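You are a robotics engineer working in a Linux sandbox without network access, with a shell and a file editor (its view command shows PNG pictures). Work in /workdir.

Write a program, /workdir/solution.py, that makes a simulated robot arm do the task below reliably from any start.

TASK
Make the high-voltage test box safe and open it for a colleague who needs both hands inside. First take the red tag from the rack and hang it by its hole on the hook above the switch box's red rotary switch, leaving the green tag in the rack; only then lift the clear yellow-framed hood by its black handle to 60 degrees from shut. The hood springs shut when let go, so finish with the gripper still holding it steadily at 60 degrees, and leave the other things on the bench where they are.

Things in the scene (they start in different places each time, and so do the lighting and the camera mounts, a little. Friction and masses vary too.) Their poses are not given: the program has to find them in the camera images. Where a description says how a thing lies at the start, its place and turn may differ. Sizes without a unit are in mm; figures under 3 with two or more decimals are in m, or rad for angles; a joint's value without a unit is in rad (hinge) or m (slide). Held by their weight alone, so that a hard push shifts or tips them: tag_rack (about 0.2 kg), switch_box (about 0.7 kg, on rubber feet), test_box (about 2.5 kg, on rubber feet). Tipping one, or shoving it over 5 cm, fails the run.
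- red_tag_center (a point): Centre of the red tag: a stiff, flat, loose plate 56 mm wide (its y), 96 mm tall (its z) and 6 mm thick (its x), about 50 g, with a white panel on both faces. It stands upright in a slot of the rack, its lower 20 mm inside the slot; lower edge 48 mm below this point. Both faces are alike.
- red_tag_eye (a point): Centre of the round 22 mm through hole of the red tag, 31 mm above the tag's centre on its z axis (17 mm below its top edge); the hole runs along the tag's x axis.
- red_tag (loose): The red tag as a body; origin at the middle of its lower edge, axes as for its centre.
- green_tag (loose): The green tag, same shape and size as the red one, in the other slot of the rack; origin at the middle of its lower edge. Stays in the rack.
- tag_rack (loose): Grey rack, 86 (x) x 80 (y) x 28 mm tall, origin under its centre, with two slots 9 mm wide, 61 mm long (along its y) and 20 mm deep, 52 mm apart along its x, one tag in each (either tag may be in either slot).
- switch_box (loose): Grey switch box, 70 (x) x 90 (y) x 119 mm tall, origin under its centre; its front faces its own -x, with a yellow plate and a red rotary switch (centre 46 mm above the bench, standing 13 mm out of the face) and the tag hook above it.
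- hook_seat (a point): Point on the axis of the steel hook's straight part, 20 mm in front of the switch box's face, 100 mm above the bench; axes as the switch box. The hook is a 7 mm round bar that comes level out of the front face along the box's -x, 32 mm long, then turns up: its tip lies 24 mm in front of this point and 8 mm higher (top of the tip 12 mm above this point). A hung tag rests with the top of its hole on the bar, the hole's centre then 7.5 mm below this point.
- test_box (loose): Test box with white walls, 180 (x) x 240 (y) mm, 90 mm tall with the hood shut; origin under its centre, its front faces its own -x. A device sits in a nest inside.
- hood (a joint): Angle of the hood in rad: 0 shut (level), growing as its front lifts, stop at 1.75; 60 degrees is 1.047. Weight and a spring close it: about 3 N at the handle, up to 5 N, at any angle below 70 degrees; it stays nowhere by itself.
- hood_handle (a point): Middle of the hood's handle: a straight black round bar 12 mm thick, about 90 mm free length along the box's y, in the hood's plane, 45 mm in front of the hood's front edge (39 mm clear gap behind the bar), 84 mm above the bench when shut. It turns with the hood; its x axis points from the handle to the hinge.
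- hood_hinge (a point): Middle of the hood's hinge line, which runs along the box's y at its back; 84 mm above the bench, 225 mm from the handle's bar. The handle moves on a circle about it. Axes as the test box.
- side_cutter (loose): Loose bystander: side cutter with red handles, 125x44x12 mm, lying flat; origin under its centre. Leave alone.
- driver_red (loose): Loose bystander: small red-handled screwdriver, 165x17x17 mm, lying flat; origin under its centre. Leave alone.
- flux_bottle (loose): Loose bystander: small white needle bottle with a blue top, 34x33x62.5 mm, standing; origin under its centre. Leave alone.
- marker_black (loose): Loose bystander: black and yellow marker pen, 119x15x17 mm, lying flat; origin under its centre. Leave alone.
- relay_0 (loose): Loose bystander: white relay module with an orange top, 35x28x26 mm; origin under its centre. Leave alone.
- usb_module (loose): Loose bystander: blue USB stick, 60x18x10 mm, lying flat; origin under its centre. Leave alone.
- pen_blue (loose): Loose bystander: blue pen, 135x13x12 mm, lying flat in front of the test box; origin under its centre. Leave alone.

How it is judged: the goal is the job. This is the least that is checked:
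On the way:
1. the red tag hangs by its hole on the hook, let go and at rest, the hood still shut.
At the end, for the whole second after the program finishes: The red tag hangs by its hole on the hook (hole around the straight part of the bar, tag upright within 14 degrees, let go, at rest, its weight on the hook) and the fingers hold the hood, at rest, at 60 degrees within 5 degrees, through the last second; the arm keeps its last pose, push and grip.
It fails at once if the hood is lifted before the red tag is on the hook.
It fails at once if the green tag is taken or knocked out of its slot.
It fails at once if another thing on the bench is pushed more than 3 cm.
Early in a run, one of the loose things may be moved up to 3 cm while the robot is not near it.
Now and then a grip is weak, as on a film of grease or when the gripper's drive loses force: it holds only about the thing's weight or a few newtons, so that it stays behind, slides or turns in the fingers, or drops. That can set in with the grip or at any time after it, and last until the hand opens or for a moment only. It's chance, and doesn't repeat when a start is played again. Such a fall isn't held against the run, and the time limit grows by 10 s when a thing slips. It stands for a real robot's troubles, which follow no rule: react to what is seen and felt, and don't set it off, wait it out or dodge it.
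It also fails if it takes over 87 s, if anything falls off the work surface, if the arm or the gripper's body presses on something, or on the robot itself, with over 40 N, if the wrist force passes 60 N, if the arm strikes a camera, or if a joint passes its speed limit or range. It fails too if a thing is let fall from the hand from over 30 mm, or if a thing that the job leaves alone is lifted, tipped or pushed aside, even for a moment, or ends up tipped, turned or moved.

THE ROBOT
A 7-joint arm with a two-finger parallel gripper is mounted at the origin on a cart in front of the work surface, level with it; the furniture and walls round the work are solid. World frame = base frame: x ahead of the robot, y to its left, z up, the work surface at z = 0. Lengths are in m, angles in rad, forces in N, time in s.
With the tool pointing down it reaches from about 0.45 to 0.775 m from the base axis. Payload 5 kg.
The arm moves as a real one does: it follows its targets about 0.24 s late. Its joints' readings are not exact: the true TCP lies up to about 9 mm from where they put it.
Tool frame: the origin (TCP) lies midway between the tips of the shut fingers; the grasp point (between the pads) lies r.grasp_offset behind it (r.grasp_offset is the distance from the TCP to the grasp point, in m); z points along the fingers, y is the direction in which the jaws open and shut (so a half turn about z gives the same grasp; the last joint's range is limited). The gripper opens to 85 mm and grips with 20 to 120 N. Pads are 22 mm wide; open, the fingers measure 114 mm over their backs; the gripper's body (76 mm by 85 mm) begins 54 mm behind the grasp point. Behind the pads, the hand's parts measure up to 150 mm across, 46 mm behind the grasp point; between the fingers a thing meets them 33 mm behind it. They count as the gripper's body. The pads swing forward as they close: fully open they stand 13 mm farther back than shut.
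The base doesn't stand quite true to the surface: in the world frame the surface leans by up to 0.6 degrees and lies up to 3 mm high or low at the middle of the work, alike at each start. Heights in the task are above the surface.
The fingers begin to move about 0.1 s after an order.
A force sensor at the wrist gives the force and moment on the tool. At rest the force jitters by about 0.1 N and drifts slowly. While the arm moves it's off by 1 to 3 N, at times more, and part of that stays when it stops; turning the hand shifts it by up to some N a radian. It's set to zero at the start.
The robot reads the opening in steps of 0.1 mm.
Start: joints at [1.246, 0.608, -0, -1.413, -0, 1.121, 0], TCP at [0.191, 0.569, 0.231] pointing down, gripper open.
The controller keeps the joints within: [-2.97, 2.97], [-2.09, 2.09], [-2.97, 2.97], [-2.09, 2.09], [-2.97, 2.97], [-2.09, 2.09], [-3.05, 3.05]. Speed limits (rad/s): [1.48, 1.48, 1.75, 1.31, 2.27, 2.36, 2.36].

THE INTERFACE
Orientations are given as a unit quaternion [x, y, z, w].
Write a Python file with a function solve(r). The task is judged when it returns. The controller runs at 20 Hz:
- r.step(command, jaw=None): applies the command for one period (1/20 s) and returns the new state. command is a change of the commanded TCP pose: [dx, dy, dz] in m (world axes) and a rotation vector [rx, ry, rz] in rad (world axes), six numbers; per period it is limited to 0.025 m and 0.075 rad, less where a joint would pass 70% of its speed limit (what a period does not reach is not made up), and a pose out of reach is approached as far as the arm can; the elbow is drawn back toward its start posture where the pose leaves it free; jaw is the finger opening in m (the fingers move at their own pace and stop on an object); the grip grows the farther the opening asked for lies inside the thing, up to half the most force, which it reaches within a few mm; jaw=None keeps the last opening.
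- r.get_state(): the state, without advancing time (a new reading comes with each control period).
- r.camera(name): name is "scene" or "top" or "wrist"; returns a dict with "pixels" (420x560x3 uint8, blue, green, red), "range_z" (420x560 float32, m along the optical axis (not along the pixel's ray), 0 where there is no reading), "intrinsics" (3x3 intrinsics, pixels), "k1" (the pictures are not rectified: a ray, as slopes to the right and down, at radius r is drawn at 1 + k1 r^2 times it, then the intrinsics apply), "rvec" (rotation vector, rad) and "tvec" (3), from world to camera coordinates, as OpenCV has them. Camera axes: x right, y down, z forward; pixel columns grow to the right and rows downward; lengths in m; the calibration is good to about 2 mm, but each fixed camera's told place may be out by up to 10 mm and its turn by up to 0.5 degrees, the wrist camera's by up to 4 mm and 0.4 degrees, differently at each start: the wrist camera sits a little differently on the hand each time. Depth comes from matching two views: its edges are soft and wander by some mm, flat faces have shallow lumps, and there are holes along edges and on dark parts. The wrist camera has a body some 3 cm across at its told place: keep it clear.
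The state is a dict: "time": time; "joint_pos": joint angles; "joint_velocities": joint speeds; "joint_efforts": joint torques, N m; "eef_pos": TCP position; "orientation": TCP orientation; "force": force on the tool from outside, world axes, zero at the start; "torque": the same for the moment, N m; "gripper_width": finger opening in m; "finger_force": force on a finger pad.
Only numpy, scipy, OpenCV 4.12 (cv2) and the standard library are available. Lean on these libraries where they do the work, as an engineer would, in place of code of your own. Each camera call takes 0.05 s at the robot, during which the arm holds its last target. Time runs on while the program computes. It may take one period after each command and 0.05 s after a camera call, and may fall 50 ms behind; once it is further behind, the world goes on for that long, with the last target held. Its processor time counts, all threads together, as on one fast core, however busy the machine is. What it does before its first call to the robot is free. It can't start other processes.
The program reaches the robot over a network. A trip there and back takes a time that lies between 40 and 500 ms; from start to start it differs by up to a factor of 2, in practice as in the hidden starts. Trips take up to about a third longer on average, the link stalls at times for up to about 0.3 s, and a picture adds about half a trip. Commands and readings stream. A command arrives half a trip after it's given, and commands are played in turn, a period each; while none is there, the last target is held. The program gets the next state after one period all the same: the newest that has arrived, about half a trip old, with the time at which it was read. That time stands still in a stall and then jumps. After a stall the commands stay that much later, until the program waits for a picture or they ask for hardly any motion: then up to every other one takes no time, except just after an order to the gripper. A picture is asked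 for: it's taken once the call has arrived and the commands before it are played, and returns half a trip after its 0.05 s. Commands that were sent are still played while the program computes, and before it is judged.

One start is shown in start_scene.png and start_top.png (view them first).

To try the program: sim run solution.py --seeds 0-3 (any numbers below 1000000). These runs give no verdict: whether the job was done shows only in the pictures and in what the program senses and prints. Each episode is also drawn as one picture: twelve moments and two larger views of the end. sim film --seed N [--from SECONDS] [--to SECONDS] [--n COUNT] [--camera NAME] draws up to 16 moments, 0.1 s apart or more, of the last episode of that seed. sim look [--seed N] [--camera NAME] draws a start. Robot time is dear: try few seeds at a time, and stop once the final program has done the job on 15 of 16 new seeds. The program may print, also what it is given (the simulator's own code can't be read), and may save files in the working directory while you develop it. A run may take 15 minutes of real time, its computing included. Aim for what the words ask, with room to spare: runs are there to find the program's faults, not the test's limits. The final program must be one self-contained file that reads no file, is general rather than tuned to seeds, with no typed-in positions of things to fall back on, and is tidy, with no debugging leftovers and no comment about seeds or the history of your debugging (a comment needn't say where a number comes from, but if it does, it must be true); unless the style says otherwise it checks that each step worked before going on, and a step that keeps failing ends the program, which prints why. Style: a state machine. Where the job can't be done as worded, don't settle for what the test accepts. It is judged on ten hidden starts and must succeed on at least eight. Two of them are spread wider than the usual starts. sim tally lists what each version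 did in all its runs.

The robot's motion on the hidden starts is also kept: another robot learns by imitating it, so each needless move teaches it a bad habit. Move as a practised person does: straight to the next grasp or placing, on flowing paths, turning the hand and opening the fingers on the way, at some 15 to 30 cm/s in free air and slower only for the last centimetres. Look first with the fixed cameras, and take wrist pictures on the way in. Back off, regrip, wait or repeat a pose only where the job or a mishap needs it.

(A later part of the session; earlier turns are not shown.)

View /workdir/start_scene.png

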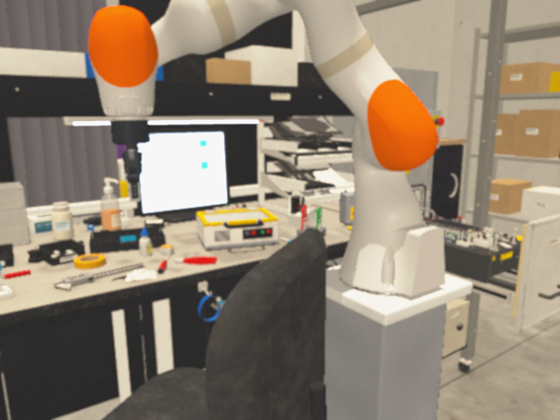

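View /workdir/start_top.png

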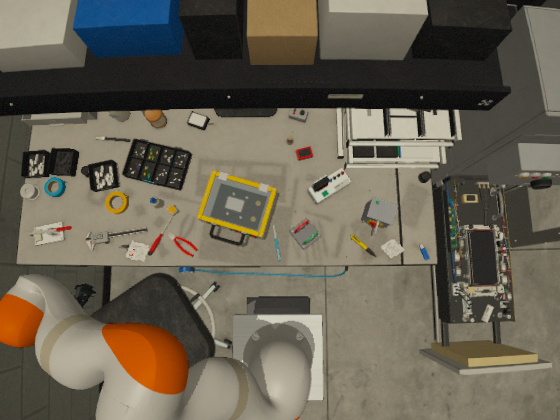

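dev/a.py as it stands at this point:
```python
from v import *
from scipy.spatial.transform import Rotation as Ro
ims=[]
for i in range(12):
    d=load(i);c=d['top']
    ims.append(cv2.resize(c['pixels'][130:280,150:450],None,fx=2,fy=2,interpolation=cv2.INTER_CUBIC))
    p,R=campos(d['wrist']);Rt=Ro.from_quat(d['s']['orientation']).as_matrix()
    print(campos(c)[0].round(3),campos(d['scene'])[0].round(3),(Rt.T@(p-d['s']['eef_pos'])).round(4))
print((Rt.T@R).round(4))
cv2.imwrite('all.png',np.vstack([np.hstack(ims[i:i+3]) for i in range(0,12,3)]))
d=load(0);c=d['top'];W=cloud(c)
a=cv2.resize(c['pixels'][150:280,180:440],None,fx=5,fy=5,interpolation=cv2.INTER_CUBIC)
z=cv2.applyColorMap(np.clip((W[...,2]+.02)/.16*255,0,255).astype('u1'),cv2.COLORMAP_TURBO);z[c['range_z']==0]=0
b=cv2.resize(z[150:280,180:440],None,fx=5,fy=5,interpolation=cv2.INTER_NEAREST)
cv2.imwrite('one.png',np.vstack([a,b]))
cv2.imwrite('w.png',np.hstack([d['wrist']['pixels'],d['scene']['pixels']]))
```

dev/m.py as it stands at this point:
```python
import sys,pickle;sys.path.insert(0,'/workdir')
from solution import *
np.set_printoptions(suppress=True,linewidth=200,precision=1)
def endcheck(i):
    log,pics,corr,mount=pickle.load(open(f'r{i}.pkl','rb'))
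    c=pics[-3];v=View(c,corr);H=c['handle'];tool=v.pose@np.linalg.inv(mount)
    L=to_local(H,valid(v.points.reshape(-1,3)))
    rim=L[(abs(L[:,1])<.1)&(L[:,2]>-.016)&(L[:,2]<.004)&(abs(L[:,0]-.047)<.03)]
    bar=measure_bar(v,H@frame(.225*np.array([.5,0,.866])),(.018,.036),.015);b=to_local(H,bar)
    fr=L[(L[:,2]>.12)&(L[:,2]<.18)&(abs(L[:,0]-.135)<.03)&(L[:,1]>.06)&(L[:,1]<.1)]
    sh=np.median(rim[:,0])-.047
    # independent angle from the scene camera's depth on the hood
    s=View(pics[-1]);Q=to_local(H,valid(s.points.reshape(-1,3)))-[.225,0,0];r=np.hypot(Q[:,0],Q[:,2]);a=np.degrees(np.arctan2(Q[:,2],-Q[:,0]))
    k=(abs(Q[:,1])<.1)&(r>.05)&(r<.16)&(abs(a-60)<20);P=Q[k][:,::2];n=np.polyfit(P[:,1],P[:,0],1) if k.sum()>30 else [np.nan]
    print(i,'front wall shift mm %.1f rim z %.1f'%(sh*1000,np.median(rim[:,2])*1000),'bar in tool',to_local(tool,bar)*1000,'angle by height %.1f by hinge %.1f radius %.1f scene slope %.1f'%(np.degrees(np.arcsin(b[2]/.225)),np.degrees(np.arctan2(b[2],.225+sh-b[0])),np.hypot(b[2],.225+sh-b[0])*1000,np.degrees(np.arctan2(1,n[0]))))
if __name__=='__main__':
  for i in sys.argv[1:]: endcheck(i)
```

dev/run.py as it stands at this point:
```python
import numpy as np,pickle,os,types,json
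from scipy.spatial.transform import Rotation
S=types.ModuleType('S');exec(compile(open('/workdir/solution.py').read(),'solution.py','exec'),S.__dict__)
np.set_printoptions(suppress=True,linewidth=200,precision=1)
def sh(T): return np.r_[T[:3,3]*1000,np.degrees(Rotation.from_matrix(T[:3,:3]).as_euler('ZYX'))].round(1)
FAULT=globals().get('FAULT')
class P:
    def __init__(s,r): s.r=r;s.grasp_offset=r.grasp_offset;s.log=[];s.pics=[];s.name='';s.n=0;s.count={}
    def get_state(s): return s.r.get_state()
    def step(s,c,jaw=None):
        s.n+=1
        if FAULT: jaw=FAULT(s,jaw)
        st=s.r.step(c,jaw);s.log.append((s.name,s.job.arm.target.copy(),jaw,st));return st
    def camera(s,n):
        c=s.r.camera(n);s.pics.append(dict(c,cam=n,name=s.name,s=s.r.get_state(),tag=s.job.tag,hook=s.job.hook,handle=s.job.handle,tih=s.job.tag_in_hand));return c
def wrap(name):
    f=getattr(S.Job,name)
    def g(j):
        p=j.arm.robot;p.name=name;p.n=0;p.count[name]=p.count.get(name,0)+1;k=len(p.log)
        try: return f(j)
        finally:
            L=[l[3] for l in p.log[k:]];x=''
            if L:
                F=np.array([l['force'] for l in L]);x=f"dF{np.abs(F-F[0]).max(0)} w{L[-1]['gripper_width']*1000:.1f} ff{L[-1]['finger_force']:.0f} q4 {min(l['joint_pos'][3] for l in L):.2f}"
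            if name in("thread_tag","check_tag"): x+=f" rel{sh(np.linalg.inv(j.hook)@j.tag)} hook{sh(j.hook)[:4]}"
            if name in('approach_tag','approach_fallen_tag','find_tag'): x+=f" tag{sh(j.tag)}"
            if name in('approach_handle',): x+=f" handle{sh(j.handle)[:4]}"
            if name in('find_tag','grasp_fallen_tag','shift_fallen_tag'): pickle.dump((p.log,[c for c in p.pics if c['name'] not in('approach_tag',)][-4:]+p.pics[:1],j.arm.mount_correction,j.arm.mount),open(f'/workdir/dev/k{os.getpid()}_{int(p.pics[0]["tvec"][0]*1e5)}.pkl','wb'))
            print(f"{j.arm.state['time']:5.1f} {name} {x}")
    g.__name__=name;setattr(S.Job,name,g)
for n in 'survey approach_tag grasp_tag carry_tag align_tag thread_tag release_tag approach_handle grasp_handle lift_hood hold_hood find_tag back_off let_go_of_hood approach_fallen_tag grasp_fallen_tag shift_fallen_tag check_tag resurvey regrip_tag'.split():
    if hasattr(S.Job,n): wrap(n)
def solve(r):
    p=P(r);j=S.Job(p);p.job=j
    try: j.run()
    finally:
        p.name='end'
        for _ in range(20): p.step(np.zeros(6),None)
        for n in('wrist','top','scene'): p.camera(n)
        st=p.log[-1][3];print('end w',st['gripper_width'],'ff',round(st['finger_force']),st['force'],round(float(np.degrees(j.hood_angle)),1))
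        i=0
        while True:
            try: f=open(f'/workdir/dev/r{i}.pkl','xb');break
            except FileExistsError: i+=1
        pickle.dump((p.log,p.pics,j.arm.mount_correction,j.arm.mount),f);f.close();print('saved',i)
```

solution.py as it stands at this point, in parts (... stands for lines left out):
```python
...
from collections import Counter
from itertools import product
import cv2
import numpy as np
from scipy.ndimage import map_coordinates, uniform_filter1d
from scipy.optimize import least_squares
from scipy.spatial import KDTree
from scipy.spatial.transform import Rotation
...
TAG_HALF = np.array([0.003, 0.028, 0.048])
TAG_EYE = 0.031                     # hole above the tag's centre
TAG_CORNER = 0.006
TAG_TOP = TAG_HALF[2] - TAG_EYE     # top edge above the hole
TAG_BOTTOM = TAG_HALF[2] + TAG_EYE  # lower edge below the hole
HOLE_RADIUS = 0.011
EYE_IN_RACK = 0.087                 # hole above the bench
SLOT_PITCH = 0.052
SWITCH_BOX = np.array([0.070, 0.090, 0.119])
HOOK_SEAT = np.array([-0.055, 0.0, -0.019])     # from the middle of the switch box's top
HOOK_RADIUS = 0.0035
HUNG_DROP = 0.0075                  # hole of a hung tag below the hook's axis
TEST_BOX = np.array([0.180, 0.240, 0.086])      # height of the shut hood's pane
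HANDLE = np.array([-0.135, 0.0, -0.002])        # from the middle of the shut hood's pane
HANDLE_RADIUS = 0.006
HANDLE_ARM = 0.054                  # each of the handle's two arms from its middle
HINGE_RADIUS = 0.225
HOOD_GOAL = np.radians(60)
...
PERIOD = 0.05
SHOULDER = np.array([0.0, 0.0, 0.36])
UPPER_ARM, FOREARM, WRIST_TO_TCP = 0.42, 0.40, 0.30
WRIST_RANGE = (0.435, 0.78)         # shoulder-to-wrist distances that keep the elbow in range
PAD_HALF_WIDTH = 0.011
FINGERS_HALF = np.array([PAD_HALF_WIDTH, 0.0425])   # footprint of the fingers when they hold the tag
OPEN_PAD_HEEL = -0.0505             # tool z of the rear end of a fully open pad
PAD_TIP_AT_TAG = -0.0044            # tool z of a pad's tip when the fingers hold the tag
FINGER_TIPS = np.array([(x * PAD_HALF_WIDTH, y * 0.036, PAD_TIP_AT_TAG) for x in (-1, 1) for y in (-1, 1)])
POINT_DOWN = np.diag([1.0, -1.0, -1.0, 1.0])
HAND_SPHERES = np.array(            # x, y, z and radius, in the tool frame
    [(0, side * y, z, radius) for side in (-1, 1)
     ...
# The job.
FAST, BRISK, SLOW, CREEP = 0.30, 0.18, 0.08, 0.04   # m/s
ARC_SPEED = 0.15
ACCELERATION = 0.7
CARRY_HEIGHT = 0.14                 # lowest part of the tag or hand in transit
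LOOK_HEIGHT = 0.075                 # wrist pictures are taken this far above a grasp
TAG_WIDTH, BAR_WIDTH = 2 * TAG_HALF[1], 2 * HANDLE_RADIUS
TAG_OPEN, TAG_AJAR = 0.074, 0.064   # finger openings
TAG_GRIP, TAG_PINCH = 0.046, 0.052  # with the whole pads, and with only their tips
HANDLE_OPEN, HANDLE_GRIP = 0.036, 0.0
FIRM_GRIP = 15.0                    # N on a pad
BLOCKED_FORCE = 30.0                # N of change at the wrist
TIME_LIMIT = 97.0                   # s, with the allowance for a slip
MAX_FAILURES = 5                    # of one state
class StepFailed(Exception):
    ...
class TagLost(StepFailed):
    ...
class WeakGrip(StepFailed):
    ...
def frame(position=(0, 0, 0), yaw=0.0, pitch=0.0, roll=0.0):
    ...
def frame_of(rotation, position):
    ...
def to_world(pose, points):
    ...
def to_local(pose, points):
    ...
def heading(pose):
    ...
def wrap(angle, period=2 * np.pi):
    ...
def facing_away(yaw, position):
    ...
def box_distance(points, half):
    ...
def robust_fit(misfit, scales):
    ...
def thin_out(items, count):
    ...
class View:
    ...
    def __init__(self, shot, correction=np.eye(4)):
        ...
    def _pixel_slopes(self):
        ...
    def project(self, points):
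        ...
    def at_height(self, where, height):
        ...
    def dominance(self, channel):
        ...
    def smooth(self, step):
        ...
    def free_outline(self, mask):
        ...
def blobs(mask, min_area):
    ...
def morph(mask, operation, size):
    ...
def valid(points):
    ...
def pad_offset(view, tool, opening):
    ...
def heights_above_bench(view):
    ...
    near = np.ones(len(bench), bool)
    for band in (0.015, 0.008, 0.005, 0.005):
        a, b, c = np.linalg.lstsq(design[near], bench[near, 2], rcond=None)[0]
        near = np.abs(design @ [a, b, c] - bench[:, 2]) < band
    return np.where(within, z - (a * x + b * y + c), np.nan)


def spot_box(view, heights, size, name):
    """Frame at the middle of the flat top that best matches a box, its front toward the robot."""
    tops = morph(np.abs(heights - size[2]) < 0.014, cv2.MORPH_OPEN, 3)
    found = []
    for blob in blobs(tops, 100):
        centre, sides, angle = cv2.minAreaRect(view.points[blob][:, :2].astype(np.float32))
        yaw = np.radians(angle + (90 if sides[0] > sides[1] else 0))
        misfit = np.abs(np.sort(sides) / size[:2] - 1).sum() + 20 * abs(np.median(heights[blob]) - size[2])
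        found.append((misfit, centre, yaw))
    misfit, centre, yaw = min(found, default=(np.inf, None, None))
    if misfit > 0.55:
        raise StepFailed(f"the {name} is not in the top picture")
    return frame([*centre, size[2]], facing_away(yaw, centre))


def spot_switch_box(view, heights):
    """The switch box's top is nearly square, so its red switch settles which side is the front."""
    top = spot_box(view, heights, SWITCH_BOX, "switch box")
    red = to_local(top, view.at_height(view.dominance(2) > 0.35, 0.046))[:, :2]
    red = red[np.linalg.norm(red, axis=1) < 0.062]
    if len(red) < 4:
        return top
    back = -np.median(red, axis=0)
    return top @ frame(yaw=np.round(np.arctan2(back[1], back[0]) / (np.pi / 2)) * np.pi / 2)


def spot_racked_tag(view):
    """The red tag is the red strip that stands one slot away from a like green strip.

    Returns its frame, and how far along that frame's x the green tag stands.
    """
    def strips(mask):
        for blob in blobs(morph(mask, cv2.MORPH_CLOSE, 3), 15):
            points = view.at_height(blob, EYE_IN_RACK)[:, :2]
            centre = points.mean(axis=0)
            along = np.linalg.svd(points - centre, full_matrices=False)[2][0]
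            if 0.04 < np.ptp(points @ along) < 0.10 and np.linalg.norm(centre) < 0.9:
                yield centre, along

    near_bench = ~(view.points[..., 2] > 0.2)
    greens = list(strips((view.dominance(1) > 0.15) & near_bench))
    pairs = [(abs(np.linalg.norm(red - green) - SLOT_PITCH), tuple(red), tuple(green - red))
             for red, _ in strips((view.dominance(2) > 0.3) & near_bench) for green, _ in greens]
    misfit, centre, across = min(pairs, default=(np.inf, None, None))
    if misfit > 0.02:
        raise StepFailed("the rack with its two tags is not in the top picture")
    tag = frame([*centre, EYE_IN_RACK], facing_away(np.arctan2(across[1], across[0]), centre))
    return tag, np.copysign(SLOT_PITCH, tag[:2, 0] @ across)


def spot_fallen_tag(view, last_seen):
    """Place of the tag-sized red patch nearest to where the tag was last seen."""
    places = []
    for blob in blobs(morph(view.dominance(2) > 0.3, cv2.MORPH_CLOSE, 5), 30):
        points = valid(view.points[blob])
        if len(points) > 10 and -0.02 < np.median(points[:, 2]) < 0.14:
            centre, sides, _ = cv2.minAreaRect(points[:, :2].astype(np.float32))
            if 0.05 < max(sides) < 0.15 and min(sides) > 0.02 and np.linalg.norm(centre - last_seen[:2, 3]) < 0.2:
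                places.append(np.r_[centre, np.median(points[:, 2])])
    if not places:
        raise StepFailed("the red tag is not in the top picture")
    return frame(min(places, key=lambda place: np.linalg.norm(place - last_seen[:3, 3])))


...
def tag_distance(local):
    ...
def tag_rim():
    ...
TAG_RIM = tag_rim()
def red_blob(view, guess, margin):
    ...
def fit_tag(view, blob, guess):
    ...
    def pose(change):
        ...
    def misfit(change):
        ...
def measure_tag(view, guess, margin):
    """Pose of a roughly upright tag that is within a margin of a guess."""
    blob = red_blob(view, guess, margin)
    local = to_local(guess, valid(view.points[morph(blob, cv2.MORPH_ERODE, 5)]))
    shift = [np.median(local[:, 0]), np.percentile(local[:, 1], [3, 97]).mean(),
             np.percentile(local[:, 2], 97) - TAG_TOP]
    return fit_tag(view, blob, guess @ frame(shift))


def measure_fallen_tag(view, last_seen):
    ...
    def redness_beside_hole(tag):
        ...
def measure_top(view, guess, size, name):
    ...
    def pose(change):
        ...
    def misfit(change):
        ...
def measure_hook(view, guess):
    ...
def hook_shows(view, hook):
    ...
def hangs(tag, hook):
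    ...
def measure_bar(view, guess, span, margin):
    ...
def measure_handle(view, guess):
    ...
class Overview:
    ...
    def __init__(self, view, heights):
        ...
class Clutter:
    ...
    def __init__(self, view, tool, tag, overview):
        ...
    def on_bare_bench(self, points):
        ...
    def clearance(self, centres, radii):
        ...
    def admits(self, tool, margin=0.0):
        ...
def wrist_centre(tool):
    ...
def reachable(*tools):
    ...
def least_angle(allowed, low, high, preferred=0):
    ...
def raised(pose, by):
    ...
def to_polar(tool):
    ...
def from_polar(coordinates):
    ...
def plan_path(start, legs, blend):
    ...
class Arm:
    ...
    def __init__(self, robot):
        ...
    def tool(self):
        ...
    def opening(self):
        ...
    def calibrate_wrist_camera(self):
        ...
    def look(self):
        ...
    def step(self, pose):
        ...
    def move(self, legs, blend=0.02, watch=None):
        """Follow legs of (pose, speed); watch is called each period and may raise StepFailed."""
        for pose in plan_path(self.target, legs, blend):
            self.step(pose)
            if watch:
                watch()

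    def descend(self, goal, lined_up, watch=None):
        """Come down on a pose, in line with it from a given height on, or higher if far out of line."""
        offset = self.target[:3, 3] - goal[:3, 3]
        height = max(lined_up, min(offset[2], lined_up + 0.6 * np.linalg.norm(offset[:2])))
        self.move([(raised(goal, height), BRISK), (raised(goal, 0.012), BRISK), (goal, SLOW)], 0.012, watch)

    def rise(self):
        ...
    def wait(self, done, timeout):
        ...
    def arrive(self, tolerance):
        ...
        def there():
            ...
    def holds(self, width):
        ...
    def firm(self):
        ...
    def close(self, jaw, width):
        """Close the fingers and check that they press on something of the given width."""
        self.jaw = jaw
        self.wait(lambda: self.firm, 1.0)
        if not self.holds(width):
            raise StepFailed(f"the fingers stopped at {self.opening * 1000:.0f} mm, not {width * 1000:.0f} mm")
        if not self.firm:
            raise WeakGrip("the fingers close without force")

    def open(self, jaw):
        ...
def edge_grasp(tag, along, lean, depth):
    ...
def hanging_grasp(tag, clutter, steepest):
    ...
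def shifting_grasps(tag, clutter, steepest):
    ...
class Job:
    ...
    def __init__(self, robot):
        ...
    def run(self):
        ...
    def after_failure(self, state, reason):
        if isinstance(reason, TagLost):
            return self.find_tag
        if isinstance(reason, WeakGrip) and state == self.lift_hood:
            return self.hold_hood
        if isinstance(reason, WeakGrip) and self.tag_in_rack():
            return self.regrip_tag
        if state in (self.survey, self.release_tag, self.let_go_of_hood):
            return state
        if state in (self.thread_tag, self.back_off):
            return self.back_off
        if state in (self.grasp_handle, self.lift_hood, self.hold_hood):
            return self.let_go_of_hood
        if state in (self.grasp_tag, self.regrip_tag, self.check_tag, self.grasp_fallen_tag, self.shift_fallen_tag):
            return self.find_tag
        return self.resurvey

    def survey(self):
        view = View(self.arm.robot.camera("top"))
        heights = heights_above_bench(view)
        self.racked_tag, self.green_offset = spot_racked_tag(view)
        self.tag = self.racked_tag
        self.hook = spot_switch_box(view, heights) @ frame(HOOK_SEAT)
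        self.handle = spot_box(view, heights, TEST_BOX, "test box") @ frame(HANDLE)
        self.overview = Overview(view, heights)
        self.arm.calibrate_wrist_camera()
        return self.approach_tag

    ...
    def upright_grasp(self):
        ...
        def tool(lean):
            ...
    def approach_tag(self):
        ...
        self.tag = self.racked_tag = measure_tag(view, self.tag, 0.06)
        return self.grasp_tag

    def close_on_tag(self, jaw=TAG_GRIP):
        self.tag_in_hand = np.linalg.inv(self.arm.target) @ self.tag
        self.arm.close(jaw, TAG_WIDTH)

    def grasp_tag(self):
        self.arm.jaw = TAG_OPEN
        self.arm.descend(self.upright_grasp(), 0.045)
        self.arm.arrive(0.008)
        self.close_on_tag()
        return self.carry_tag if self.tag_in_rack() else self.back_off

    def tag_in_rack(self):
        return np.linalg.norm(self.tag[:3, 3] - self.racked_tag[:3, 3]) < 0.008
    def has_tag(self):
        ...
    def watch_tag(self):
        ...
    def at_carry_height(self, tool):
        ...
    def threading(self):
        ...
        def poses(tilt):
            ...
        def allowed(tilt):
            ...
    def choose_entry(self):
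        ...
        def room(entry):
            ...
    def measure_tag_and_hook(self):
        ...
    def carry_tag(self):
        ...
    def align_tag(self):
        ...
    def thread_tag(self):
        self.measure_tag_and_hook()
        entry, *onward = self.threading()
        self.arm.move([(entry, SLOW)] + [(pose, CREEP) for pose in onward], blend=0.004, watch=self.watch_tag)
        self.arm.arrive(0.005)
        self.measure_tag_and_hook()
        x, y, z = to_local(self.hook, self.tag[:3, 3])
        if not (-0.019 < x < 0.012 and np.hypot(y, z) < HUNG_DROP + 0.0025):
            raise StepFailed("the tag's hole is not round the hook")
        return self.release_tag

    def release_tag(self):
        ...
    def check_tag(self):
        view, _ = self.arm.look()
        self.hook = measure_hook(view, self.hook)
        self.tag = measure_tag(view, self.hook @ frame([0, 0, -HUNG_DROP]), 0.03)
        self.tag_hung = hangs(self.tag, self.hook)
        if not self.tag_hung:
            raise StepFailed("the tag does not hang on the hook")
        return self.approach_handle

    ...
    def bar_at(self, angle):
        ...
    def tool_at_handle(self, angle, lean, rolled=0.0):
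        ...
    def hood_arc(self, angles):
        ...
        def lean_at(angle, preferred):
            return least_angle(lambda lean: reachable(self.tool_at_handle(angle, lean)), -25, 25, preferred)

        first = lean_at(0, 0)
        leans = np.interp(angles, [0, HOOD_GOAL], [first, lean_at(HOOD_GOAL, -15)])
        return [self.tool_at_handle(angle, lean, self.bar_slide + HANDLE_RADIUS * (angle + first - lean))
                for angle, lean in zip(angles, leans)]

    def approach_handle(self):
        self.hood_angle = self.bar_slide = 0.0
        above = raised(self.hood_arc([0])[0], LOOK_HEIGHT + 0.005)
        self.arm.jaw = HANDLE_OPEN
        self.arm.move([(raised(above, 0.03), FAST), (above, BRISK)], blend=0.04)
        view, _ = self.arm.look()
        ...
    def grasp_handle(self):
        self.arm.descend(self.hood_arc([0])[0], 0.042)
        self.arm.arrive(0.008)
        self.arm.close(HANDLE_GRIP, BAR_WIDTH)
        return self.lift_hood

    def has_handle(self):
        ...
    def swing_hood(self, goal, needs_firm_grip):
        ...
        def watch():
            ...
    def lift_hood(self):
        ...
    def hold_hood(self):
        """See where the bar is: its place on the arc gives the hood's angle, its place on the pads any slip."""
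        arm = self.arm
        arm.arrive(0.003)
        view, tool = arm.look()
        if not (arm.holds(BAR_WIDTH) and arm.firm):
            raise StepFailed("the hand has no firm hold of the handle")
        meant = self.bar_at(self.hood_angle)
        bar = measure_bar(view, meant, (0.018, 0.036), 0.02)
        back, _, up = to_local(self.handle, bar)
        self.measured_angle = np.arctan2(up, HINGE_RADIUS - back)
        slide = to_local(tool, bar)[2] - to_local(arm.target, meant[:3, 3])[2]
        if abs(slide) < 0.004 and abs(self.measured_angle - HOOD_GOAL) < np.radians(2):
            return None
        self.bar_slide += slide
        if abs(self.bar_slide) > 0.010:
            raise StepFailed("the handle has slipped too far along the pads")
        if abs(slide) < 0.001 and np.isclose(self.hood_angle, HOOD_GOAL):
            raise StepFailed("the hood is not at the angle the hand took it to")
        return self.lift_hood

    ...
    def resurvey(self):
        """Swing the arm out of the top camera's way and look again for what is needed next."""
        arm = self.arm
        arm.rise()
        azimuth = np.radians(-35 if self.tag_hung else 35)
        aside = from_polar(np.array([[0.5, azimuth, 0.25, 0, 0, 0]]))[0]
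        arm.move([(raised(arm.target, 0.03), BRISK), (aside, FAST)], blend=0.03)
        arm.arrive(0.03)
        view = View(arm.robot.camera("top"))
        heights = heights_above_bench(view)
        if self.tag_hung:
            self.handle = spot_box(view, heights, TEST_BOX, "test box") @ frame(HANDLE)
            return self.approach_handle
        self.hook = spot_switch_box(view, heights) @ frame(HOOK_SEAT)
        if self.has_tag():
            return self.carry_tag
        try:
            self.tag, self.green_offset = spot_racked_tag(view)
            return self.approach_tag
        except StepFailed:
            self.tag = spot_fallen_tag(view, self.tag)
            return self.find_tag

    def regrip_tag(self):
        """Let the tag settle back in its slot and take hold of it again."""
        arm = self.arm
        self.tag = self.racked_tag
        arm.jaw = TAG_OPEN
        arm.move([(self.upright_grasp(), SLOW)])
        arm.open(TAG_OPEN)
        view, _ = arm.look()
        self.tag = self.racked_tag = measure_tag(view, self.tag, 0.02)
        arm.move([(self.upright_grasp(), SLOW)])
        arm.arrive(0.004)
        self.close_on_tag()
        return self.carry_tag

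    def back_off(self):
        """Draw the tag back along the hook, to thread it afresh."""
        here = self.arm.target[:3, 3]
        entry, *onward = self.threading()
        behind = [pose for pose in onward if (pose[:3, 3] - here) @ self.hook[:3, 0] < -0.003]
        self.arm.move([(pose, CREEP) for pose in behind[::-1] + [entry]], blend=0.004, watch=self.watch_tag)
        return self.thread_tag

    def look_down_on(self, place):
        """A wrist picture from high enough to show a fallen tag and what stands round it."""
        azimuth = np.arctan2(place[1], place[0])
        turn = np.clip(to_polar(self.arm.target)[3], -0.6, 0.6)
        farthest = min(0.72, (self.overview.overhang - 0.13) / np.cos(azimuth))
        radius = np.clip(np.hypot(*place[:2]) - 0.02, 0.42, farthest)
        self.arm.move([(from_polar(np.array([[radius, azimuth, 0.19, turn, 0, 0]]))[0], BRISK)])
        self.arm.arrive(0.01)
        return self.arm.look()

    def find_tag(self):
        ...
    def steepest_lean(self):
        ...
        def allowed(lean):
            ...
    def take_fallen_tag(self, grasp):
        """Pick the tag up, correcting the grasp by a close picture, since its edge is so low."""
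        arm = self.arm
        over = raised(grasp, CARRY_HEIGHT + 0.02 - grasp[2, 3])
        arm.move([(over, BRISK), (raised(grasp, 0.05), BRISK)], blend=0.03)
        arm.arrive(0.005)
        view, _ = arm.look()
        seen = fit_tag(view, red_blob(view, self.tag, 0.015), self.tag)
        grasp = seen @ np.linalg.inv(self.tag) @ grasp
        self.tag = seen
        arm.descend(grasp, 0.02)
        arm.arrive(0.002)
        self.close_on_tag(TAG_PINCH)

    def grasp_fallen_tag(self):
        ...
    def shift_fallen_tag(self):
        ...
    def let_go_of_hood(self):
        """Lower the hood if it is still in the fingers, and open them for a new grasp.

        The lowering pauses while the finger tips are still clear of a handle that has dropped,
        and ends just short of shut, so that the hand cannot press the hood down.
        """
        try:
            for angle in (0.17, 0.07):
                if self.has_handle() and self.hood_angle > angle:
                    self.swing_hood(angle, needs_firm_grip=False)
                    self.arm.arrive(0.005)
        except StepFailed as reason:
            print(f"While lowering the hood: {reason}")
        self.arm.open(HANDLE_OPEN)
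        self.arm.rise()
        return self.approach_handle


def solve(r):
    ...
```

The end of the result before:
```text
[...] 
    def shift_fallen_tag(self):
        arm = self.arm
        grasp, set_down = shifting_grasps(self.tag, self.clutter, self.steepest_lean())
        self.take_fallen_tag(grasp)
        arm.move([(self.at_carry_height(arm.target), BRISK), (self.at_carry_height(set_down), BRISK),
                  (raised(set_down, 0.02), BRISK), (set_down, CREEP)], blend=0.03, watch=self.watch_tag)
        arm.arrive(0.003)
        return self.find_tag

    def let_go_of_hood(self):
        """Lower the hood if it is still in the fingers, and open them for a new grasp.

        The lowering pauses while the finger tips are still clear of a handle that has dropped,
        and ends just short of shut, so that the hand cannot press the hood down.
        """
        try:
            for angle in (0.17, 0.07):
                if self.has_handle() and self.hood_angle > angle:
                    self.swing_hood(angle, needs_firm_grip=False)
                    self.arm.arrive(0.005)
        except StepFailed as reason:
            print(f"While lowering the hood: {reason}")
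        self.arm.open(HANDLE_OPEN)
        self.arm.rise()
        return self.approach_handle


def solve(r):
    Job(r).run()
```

```bash
cd /workdir; python3 - <<'E'
exec(open('dev/ed.py').read())
rep("TAG_OPEN, TAG_AJAR = 0.074, 0.064   # finger openings","TAG_OPEN = 0.066                    # finger openings")
s=s.replace("TAG_AJAR","TAG_OPEN")
rep("""    def grasp_tag(self):
        self.arm.jaw = TAG_OPEN
        self.arm.descend(self.upright_grasp(), 0.045)
        self.arm.arrive(0.008)
""","""    def grasp_tag(self):
        self.arm.descend(self.upright_grasp(), 0.05)
        self.arm.arrive(0.003)
""")
rep("        arm.arrive(0.004)\n","        arm.arrive(0.002)\n")
rep("self.wait(lambda: self.firm, 1.0)","self.wait(lambda: self.firm, 1.2)")
between("    def descend(","    def wait(",'''    def descend(self, goal, lined_up, watch=None, up=(0, 0, 1)):
        """Come down on a pose, in line with it from a given height on, or higher if far out of line."""
        def above(height):
            return frame(height * np.asarray(up)) @ goal

        offset = self.target[:3, 3] - goal[:3, 3]
        height = max(lined_up, min(offset[2], lined_up + 0.6 * np.linalg.norm(offset[:2])))
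        self.move([(above(height), BRISK), (above(0.012), BRISK), (goal, SLOW)], 0.012, watch)

    def rise(self, up=(0, 0, 1)):
        """Withdraw to transit height, if below it."""
        if self.target[2, 3] < CARRY_HEIGHT:
            self.move([(frame((CARRY_HEIGHT - self.target[2, 3]) * np.asarray(up)) @ self.target, BRISK)])

''')
rep("""        self.arm.descend(self.hood_arc([0])[0], 0.042)
        self.arm.arrive(0.008)""","""        grasp = self.hood_arc([0])[0]
        self.arm.descend(grasp, 0.042, up=-grasp[:3, 2])
        self.arm.arrive(0.008)""")
rep("        self.arm.open(HANDLE_OPEN)\n        self.arm.rise()","        self.arm.open(HANDLE_OPEN)\n        self.arm.rise(up=-self.arm.target[:3, 2])")
between("    def back_off(","    def look_down_on",'''    def back_off(self):
        """Draw the tag back to thread it afresh: along the hook if it is on it, else straight away from the box."""
        here = self.arm.target
        entry, *onward = self.threading()
        inward = self.hook[:3, 0]
        if np.linalg.norm(to_local(self.hook, self.tag[:3, 3])[1:]) < HOLE_RADIUS:
            way = [pose for pose in onward[::-1] if (pose - here)[:3, 3] @ inward < -0.003]
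        else:
            way = [frame(inward * ((entry - here)[:3, 3] @ inward)) @ here]
        self.arm.move([(pose, CREEP) for pose in way + [entry]], blend=0.004, watch=self.watch_tag)
        return self.thread_tag

''')
rep("""        if abs(slide) < 0.004 and abs(self.measured_angle - HOOD_GOAL) < np.radians(2):
            return None
""","""        if abs(slide) < 0.004 and abs(self.measured_angle - HOOD_GOAL) < np.radians(2):
            if arm.wait(lambda: not (arm.holds(BAR_WIDTH) and arm.firm), 0.5):
                raise StepFailed("the hold on the handle is not steady")
            return None
""")
# coarse
between("def spot_box(","def spot_switch_box",'''def spot_box(view, heights, size, name, colour=True):
    """Frame at the middle of the flat top that best matches a box, its front toward the robot.

    colour may be a mask of the pixels that can belong to the top's outline.
    """
    tops = morph(np.abs(heights - size[2]) < 0.014, cv2.MORPH_OPEN, 3)
    found = []
    for blob in blobs(tops, 100):
        points = view.points[blob & colour][:, :2].astype(np.float32)
        if len(points) < 100:
            continue
        centre, sides, angle = cv2.minAreaRect(points)
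        yaw = np.radians(angle + (90 if sides[0] > sides[1] else 0))
        misfit = np.abs(np.sort(sides) / size[:2] - 1).sum() + 20 * abs(np.median(heights[blob]) - size[2])
        found.append((misfit, centre, yaw))
    misfit, centre, yaw = min(found, default=(np.inf, None, None))
    if misfit > 0.6:
        raise StepFailed(f"the {name} is not in the top picture")
    return frame([*centre, size[2]], facing_away(yaw, centre))


def spot_handle(view, heights):
    yellow = cv2.inRange(cv2.cvtColor(view.bgr, cv2.COLOR_BGR2HSV), (12, 110, 50), (45, 255, 255)) > 0
    return spot_box(view, heights, TEST_BOX, "test box", yellow) @ frame(HANDLE)


''')
s=s.replace('spot_box(view, heights, TEST_BOX, "test box") @ frame(HANDLE)','spot_handle(view, heights)')
between("def spot_switch_box","def spot_racked_tag",'''def spot_hook(view, heights):
    """The switch box's top is nearly square, so its red switch settles which side is the front."""
    top = spot_box(view, heights, SWITCH_BOX, "switch box")
    red = to_local(top, view.at_height(view.dominance(2) > 0.35, SWITCH_HEIGHT))[:, :2]
    red = red[np.linalg.norm(red, axis=1) < 0.062]
    if len(red) >= 4:
        back = -np.median(red, axis=0)
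        top = top @ frame(yaw=np.round(np.arctan2(back[1], back[0]) / (np.pi / 2)) * np.pi / 2)
    return top @ frame(HOOK_SEAT)


def red_but_for_switch(view, hook):
    red = view.dominance(2) > 0.3
    red[red] = np.linalg.norm(to_local(hook, view.at_height(red, SWITCH_HEIGHT))[:, :2] - [0.014, 0], axis=1) > 0.022
    return red


''')
rep("HOOK_SEAT = np","SWITCH_HEIGHT = 0.046\nHOOK_SEAT = np")
s=s.replace("spot_switch_box(view, heights) @ frame(HOOK_SEAT)","spot_hook(view, heights)")
rep("def spot_racked_tag(view):","def spot_racked_tag(view, hook):")
s=s.replace("spot_racked_tag(view)","spot_racked_tag(view, self.hook)")
rep("strips((view.dominance(2) > 0.3) & near_bench)","strips(red_but_for_switch(view, hook) & near_bench)")
rep("def spot_fallen_tag(view, last_seen)","def spot_fallen_tag(view, hook, last_seen)")
rep("spot_fallen_tag(view, self.tag)","spot_fallen_tag(view, self.hook, self.tag)")
rep("morph(view.dominance(2) > 0.3, cv2.MORPH_CLOSE, 5)","morph(red_but_for_switch(view, hook), cv2.MORPH_CLOSE, 5)")
rep("""        self.racked_tag, self.green_offset = spot_racked_tag(view, self.hook)
        self.tag = self.racked_tag
        self.hook = spot_hook(view, heights)
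""","""        self.hook = spot_hook(view, heights)
        self.racked_tag, self.green_offset = spot_racked_tag(view, self.hook)
        self.tag = self.racked_tag
""")
rep("""    local = to_local(guess, valid(view.points[morph(blob, cv2.MORPH_ERODE, 5)]))
""","""    local = to_local(guess, valid(view.points[morph(blob, cv2.MORPH_ERODE, 5)]))
    if len(local) < 30:
        raise StepFailed("too little of the red tag shows")
""")
save()
E
cd dev; cat > t7.py <<'E'
from m import *
import glob
def sh(T): return np.r_[T[:3,3]*1000,np.degrees(heading(T))].round(0)
for i in range(12):
    v=View(pickle.load(open(f'g{i}.pkl','rb'))['top']);h=heights_above_bench(v);H=spot_hook(v,h);print(sh(spot_handle(v,h)),sh(H),sh(spot_racked_tag(v,H)[0]))
# rough-vs-fine on the runs, and how the planner copes with much wider layouts
for i in range(2,10):
    log,pics,corr,mount=pickle.load(open(f'r{i}.pkl','rb'));v=View(pics[0]);h=heights_above_bench(v);H=spot_hook(v,h);print(sh(spot_handle(v,h))-sh(pics[-1]['handle']),sh(H)-sh(pics[-1]['hook']))
class Fake:
    grasp_offset=.0187
    def __init__(s): s.T=from_polar(np.array([[.6,1.246,.231,0,0,0]]))[0];s.d=[];s.mx=np.zeros(2)
    def get_state(s): return dict(eef_pos=s.T[:3,3].copy(),orientation=Rotation.from_matrix(s.T[:3,:3]).as_quat(),gripper_width=s.__dict__.get('w',.056),finger_force=50,force=np.zeros(3),time=0)
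    def step(s,c,j):
        s.T=frame_of(Rotation.from_rotvec(c[3:]).as_matrix()@s.T[:3,:3],s.T[:3,3]+c[:3]);w=wrist_centre(s.T);s.d.append([np.linalg.norm(w-SHOULDER),w[0],to_polar(s.T)[3]]);s.mx=np.maximum(s.mx,[np.linalg.norm(c[:3]),np.linalg.norm(c[3:])]);return s.get_state()
import solution as S
S.measure_tag=lambda v,g,m:g;S.measure_hook=S.measure_handle=lambda v,g:g;S.hook_shows=lambda *a:True
S.Arm.look=lambda a:(None,a.target)
rng=np.random.default_rng(0);out=[];bad=0
for k in range(150):
    f=Fake();j=Job(f);U=rng.uniform
    j.tag=j.racked_tag=frame([U(.37,.6),U(-.35,.0),.087],U(-1,1));j.tag=j.racked_tag=frame(j.tag[:3,3],facing_away(heading(j.tag),j.tag[:3,3]));j.green_offset=.052
    j.hook=frame([U(.42,.62),U(-.53,-.25),.119],U(-1.1,.1))@frame(HOOK_SEAT);j.handle=frame([U(.48,.65),U(0,.25),.086],U(-.6,.6))@frame(HANDLE)
    try:
        for st in 'approach_tag grasp_tag carry_tag align_tag thread_tag release_tag approach_handle grasp_handle lift_hood'.split():
            if st=='approach_handle': f.w=.011
            if st=='release_tag': f.w=.066
            getattr(j,st)()
        d=np.array(f.d);out.append([d[:,0].min()*1000,d[:,0].max()*1000,d[:,1].max()*1000,np.degrees(abs(d[:,2]).max()),f.mx[0]*1000,f.mx[1]*1000,len(d)/20])
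    except StepFailed as e: bad+=1;print(st,e,sh(j.racked_tag),sh(j.hook),sh(j.handle))
print(bad,np.min(out,0),np.max(out,0))
E
python3 t7.py
```

```text
[441. 188.  84.  -0.] [ 454. -292.  100.  -40.] [472. -33.  87.  49.]
[375. 203.  84.  -3.] [ 419. -395.  100.  -16.] [ 526. -282.   87.   -9.]
[458.  94.  84.  11.] [ 434. -449.  100.  -14.] [ 511. -193.   87.    6.]
[482. 102.  84. -20.] [ 413. -353.  100.  -31.] [ 489. -165.   87.   17.]
[409. 178.  84.  -8.] [ 422. -484.  100.  -24.] [ 559. -317.   87.   -4.]
[424. 129.  84. -14.] [ 455. -449.  100.  -11.] [ 462. -208.   87.    2.]
[462.  81.  84.  -5.] [ 485. -277.  100.  -44.] [ 430. -184.   87.  -14.]
[443.  42.  84.  23.] [ 406. -376.  100.  -38.] [ 415. -216.   87.  -13.]
[423.  42.  84.  15.] [ 538. -384.  100.  -41.] [ 462. -218.   87.  -14.]
[459.  43.  84.   7.] [ 451. -342.  100.  -12.] [ 436. -202.   87.   -6.]
[461. 192.  84.  -5.] [ 438. -259.  100.  -36.] [ 490. -147.   87.   -3.]
[395. 124.  84.  16.] [ 489. -383.  100.  -33.] [ 431. -278.   87.  -22.]
[-5.  5.  1.  0.] [-18.  22.   2.   0.]
[-21. -40.   1.   0.] [15. -4.  3.  4.]
[-10. -19.   1.   1.] [5. 9. 2. 2.]
[-12.   8.   0.   1.] [-4. -8.  2.  5.]
[-4.  5.  2. -1.] [19. 15.  2. -2.]
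[-23.  -3.   2.   1.] [ 6.  4.  2. -1.]
[-2. -1.  1.  2.] [-20.   0.   2.  -2.]
[ 7. 12.  2. -2.] [ 23. -12.   2.   4.]
0 [408.  623.5 495.3  38.3  14.8  24.9  12.9] [539.4 753.6 652.8 128.3  15.   55.   15.5]
```

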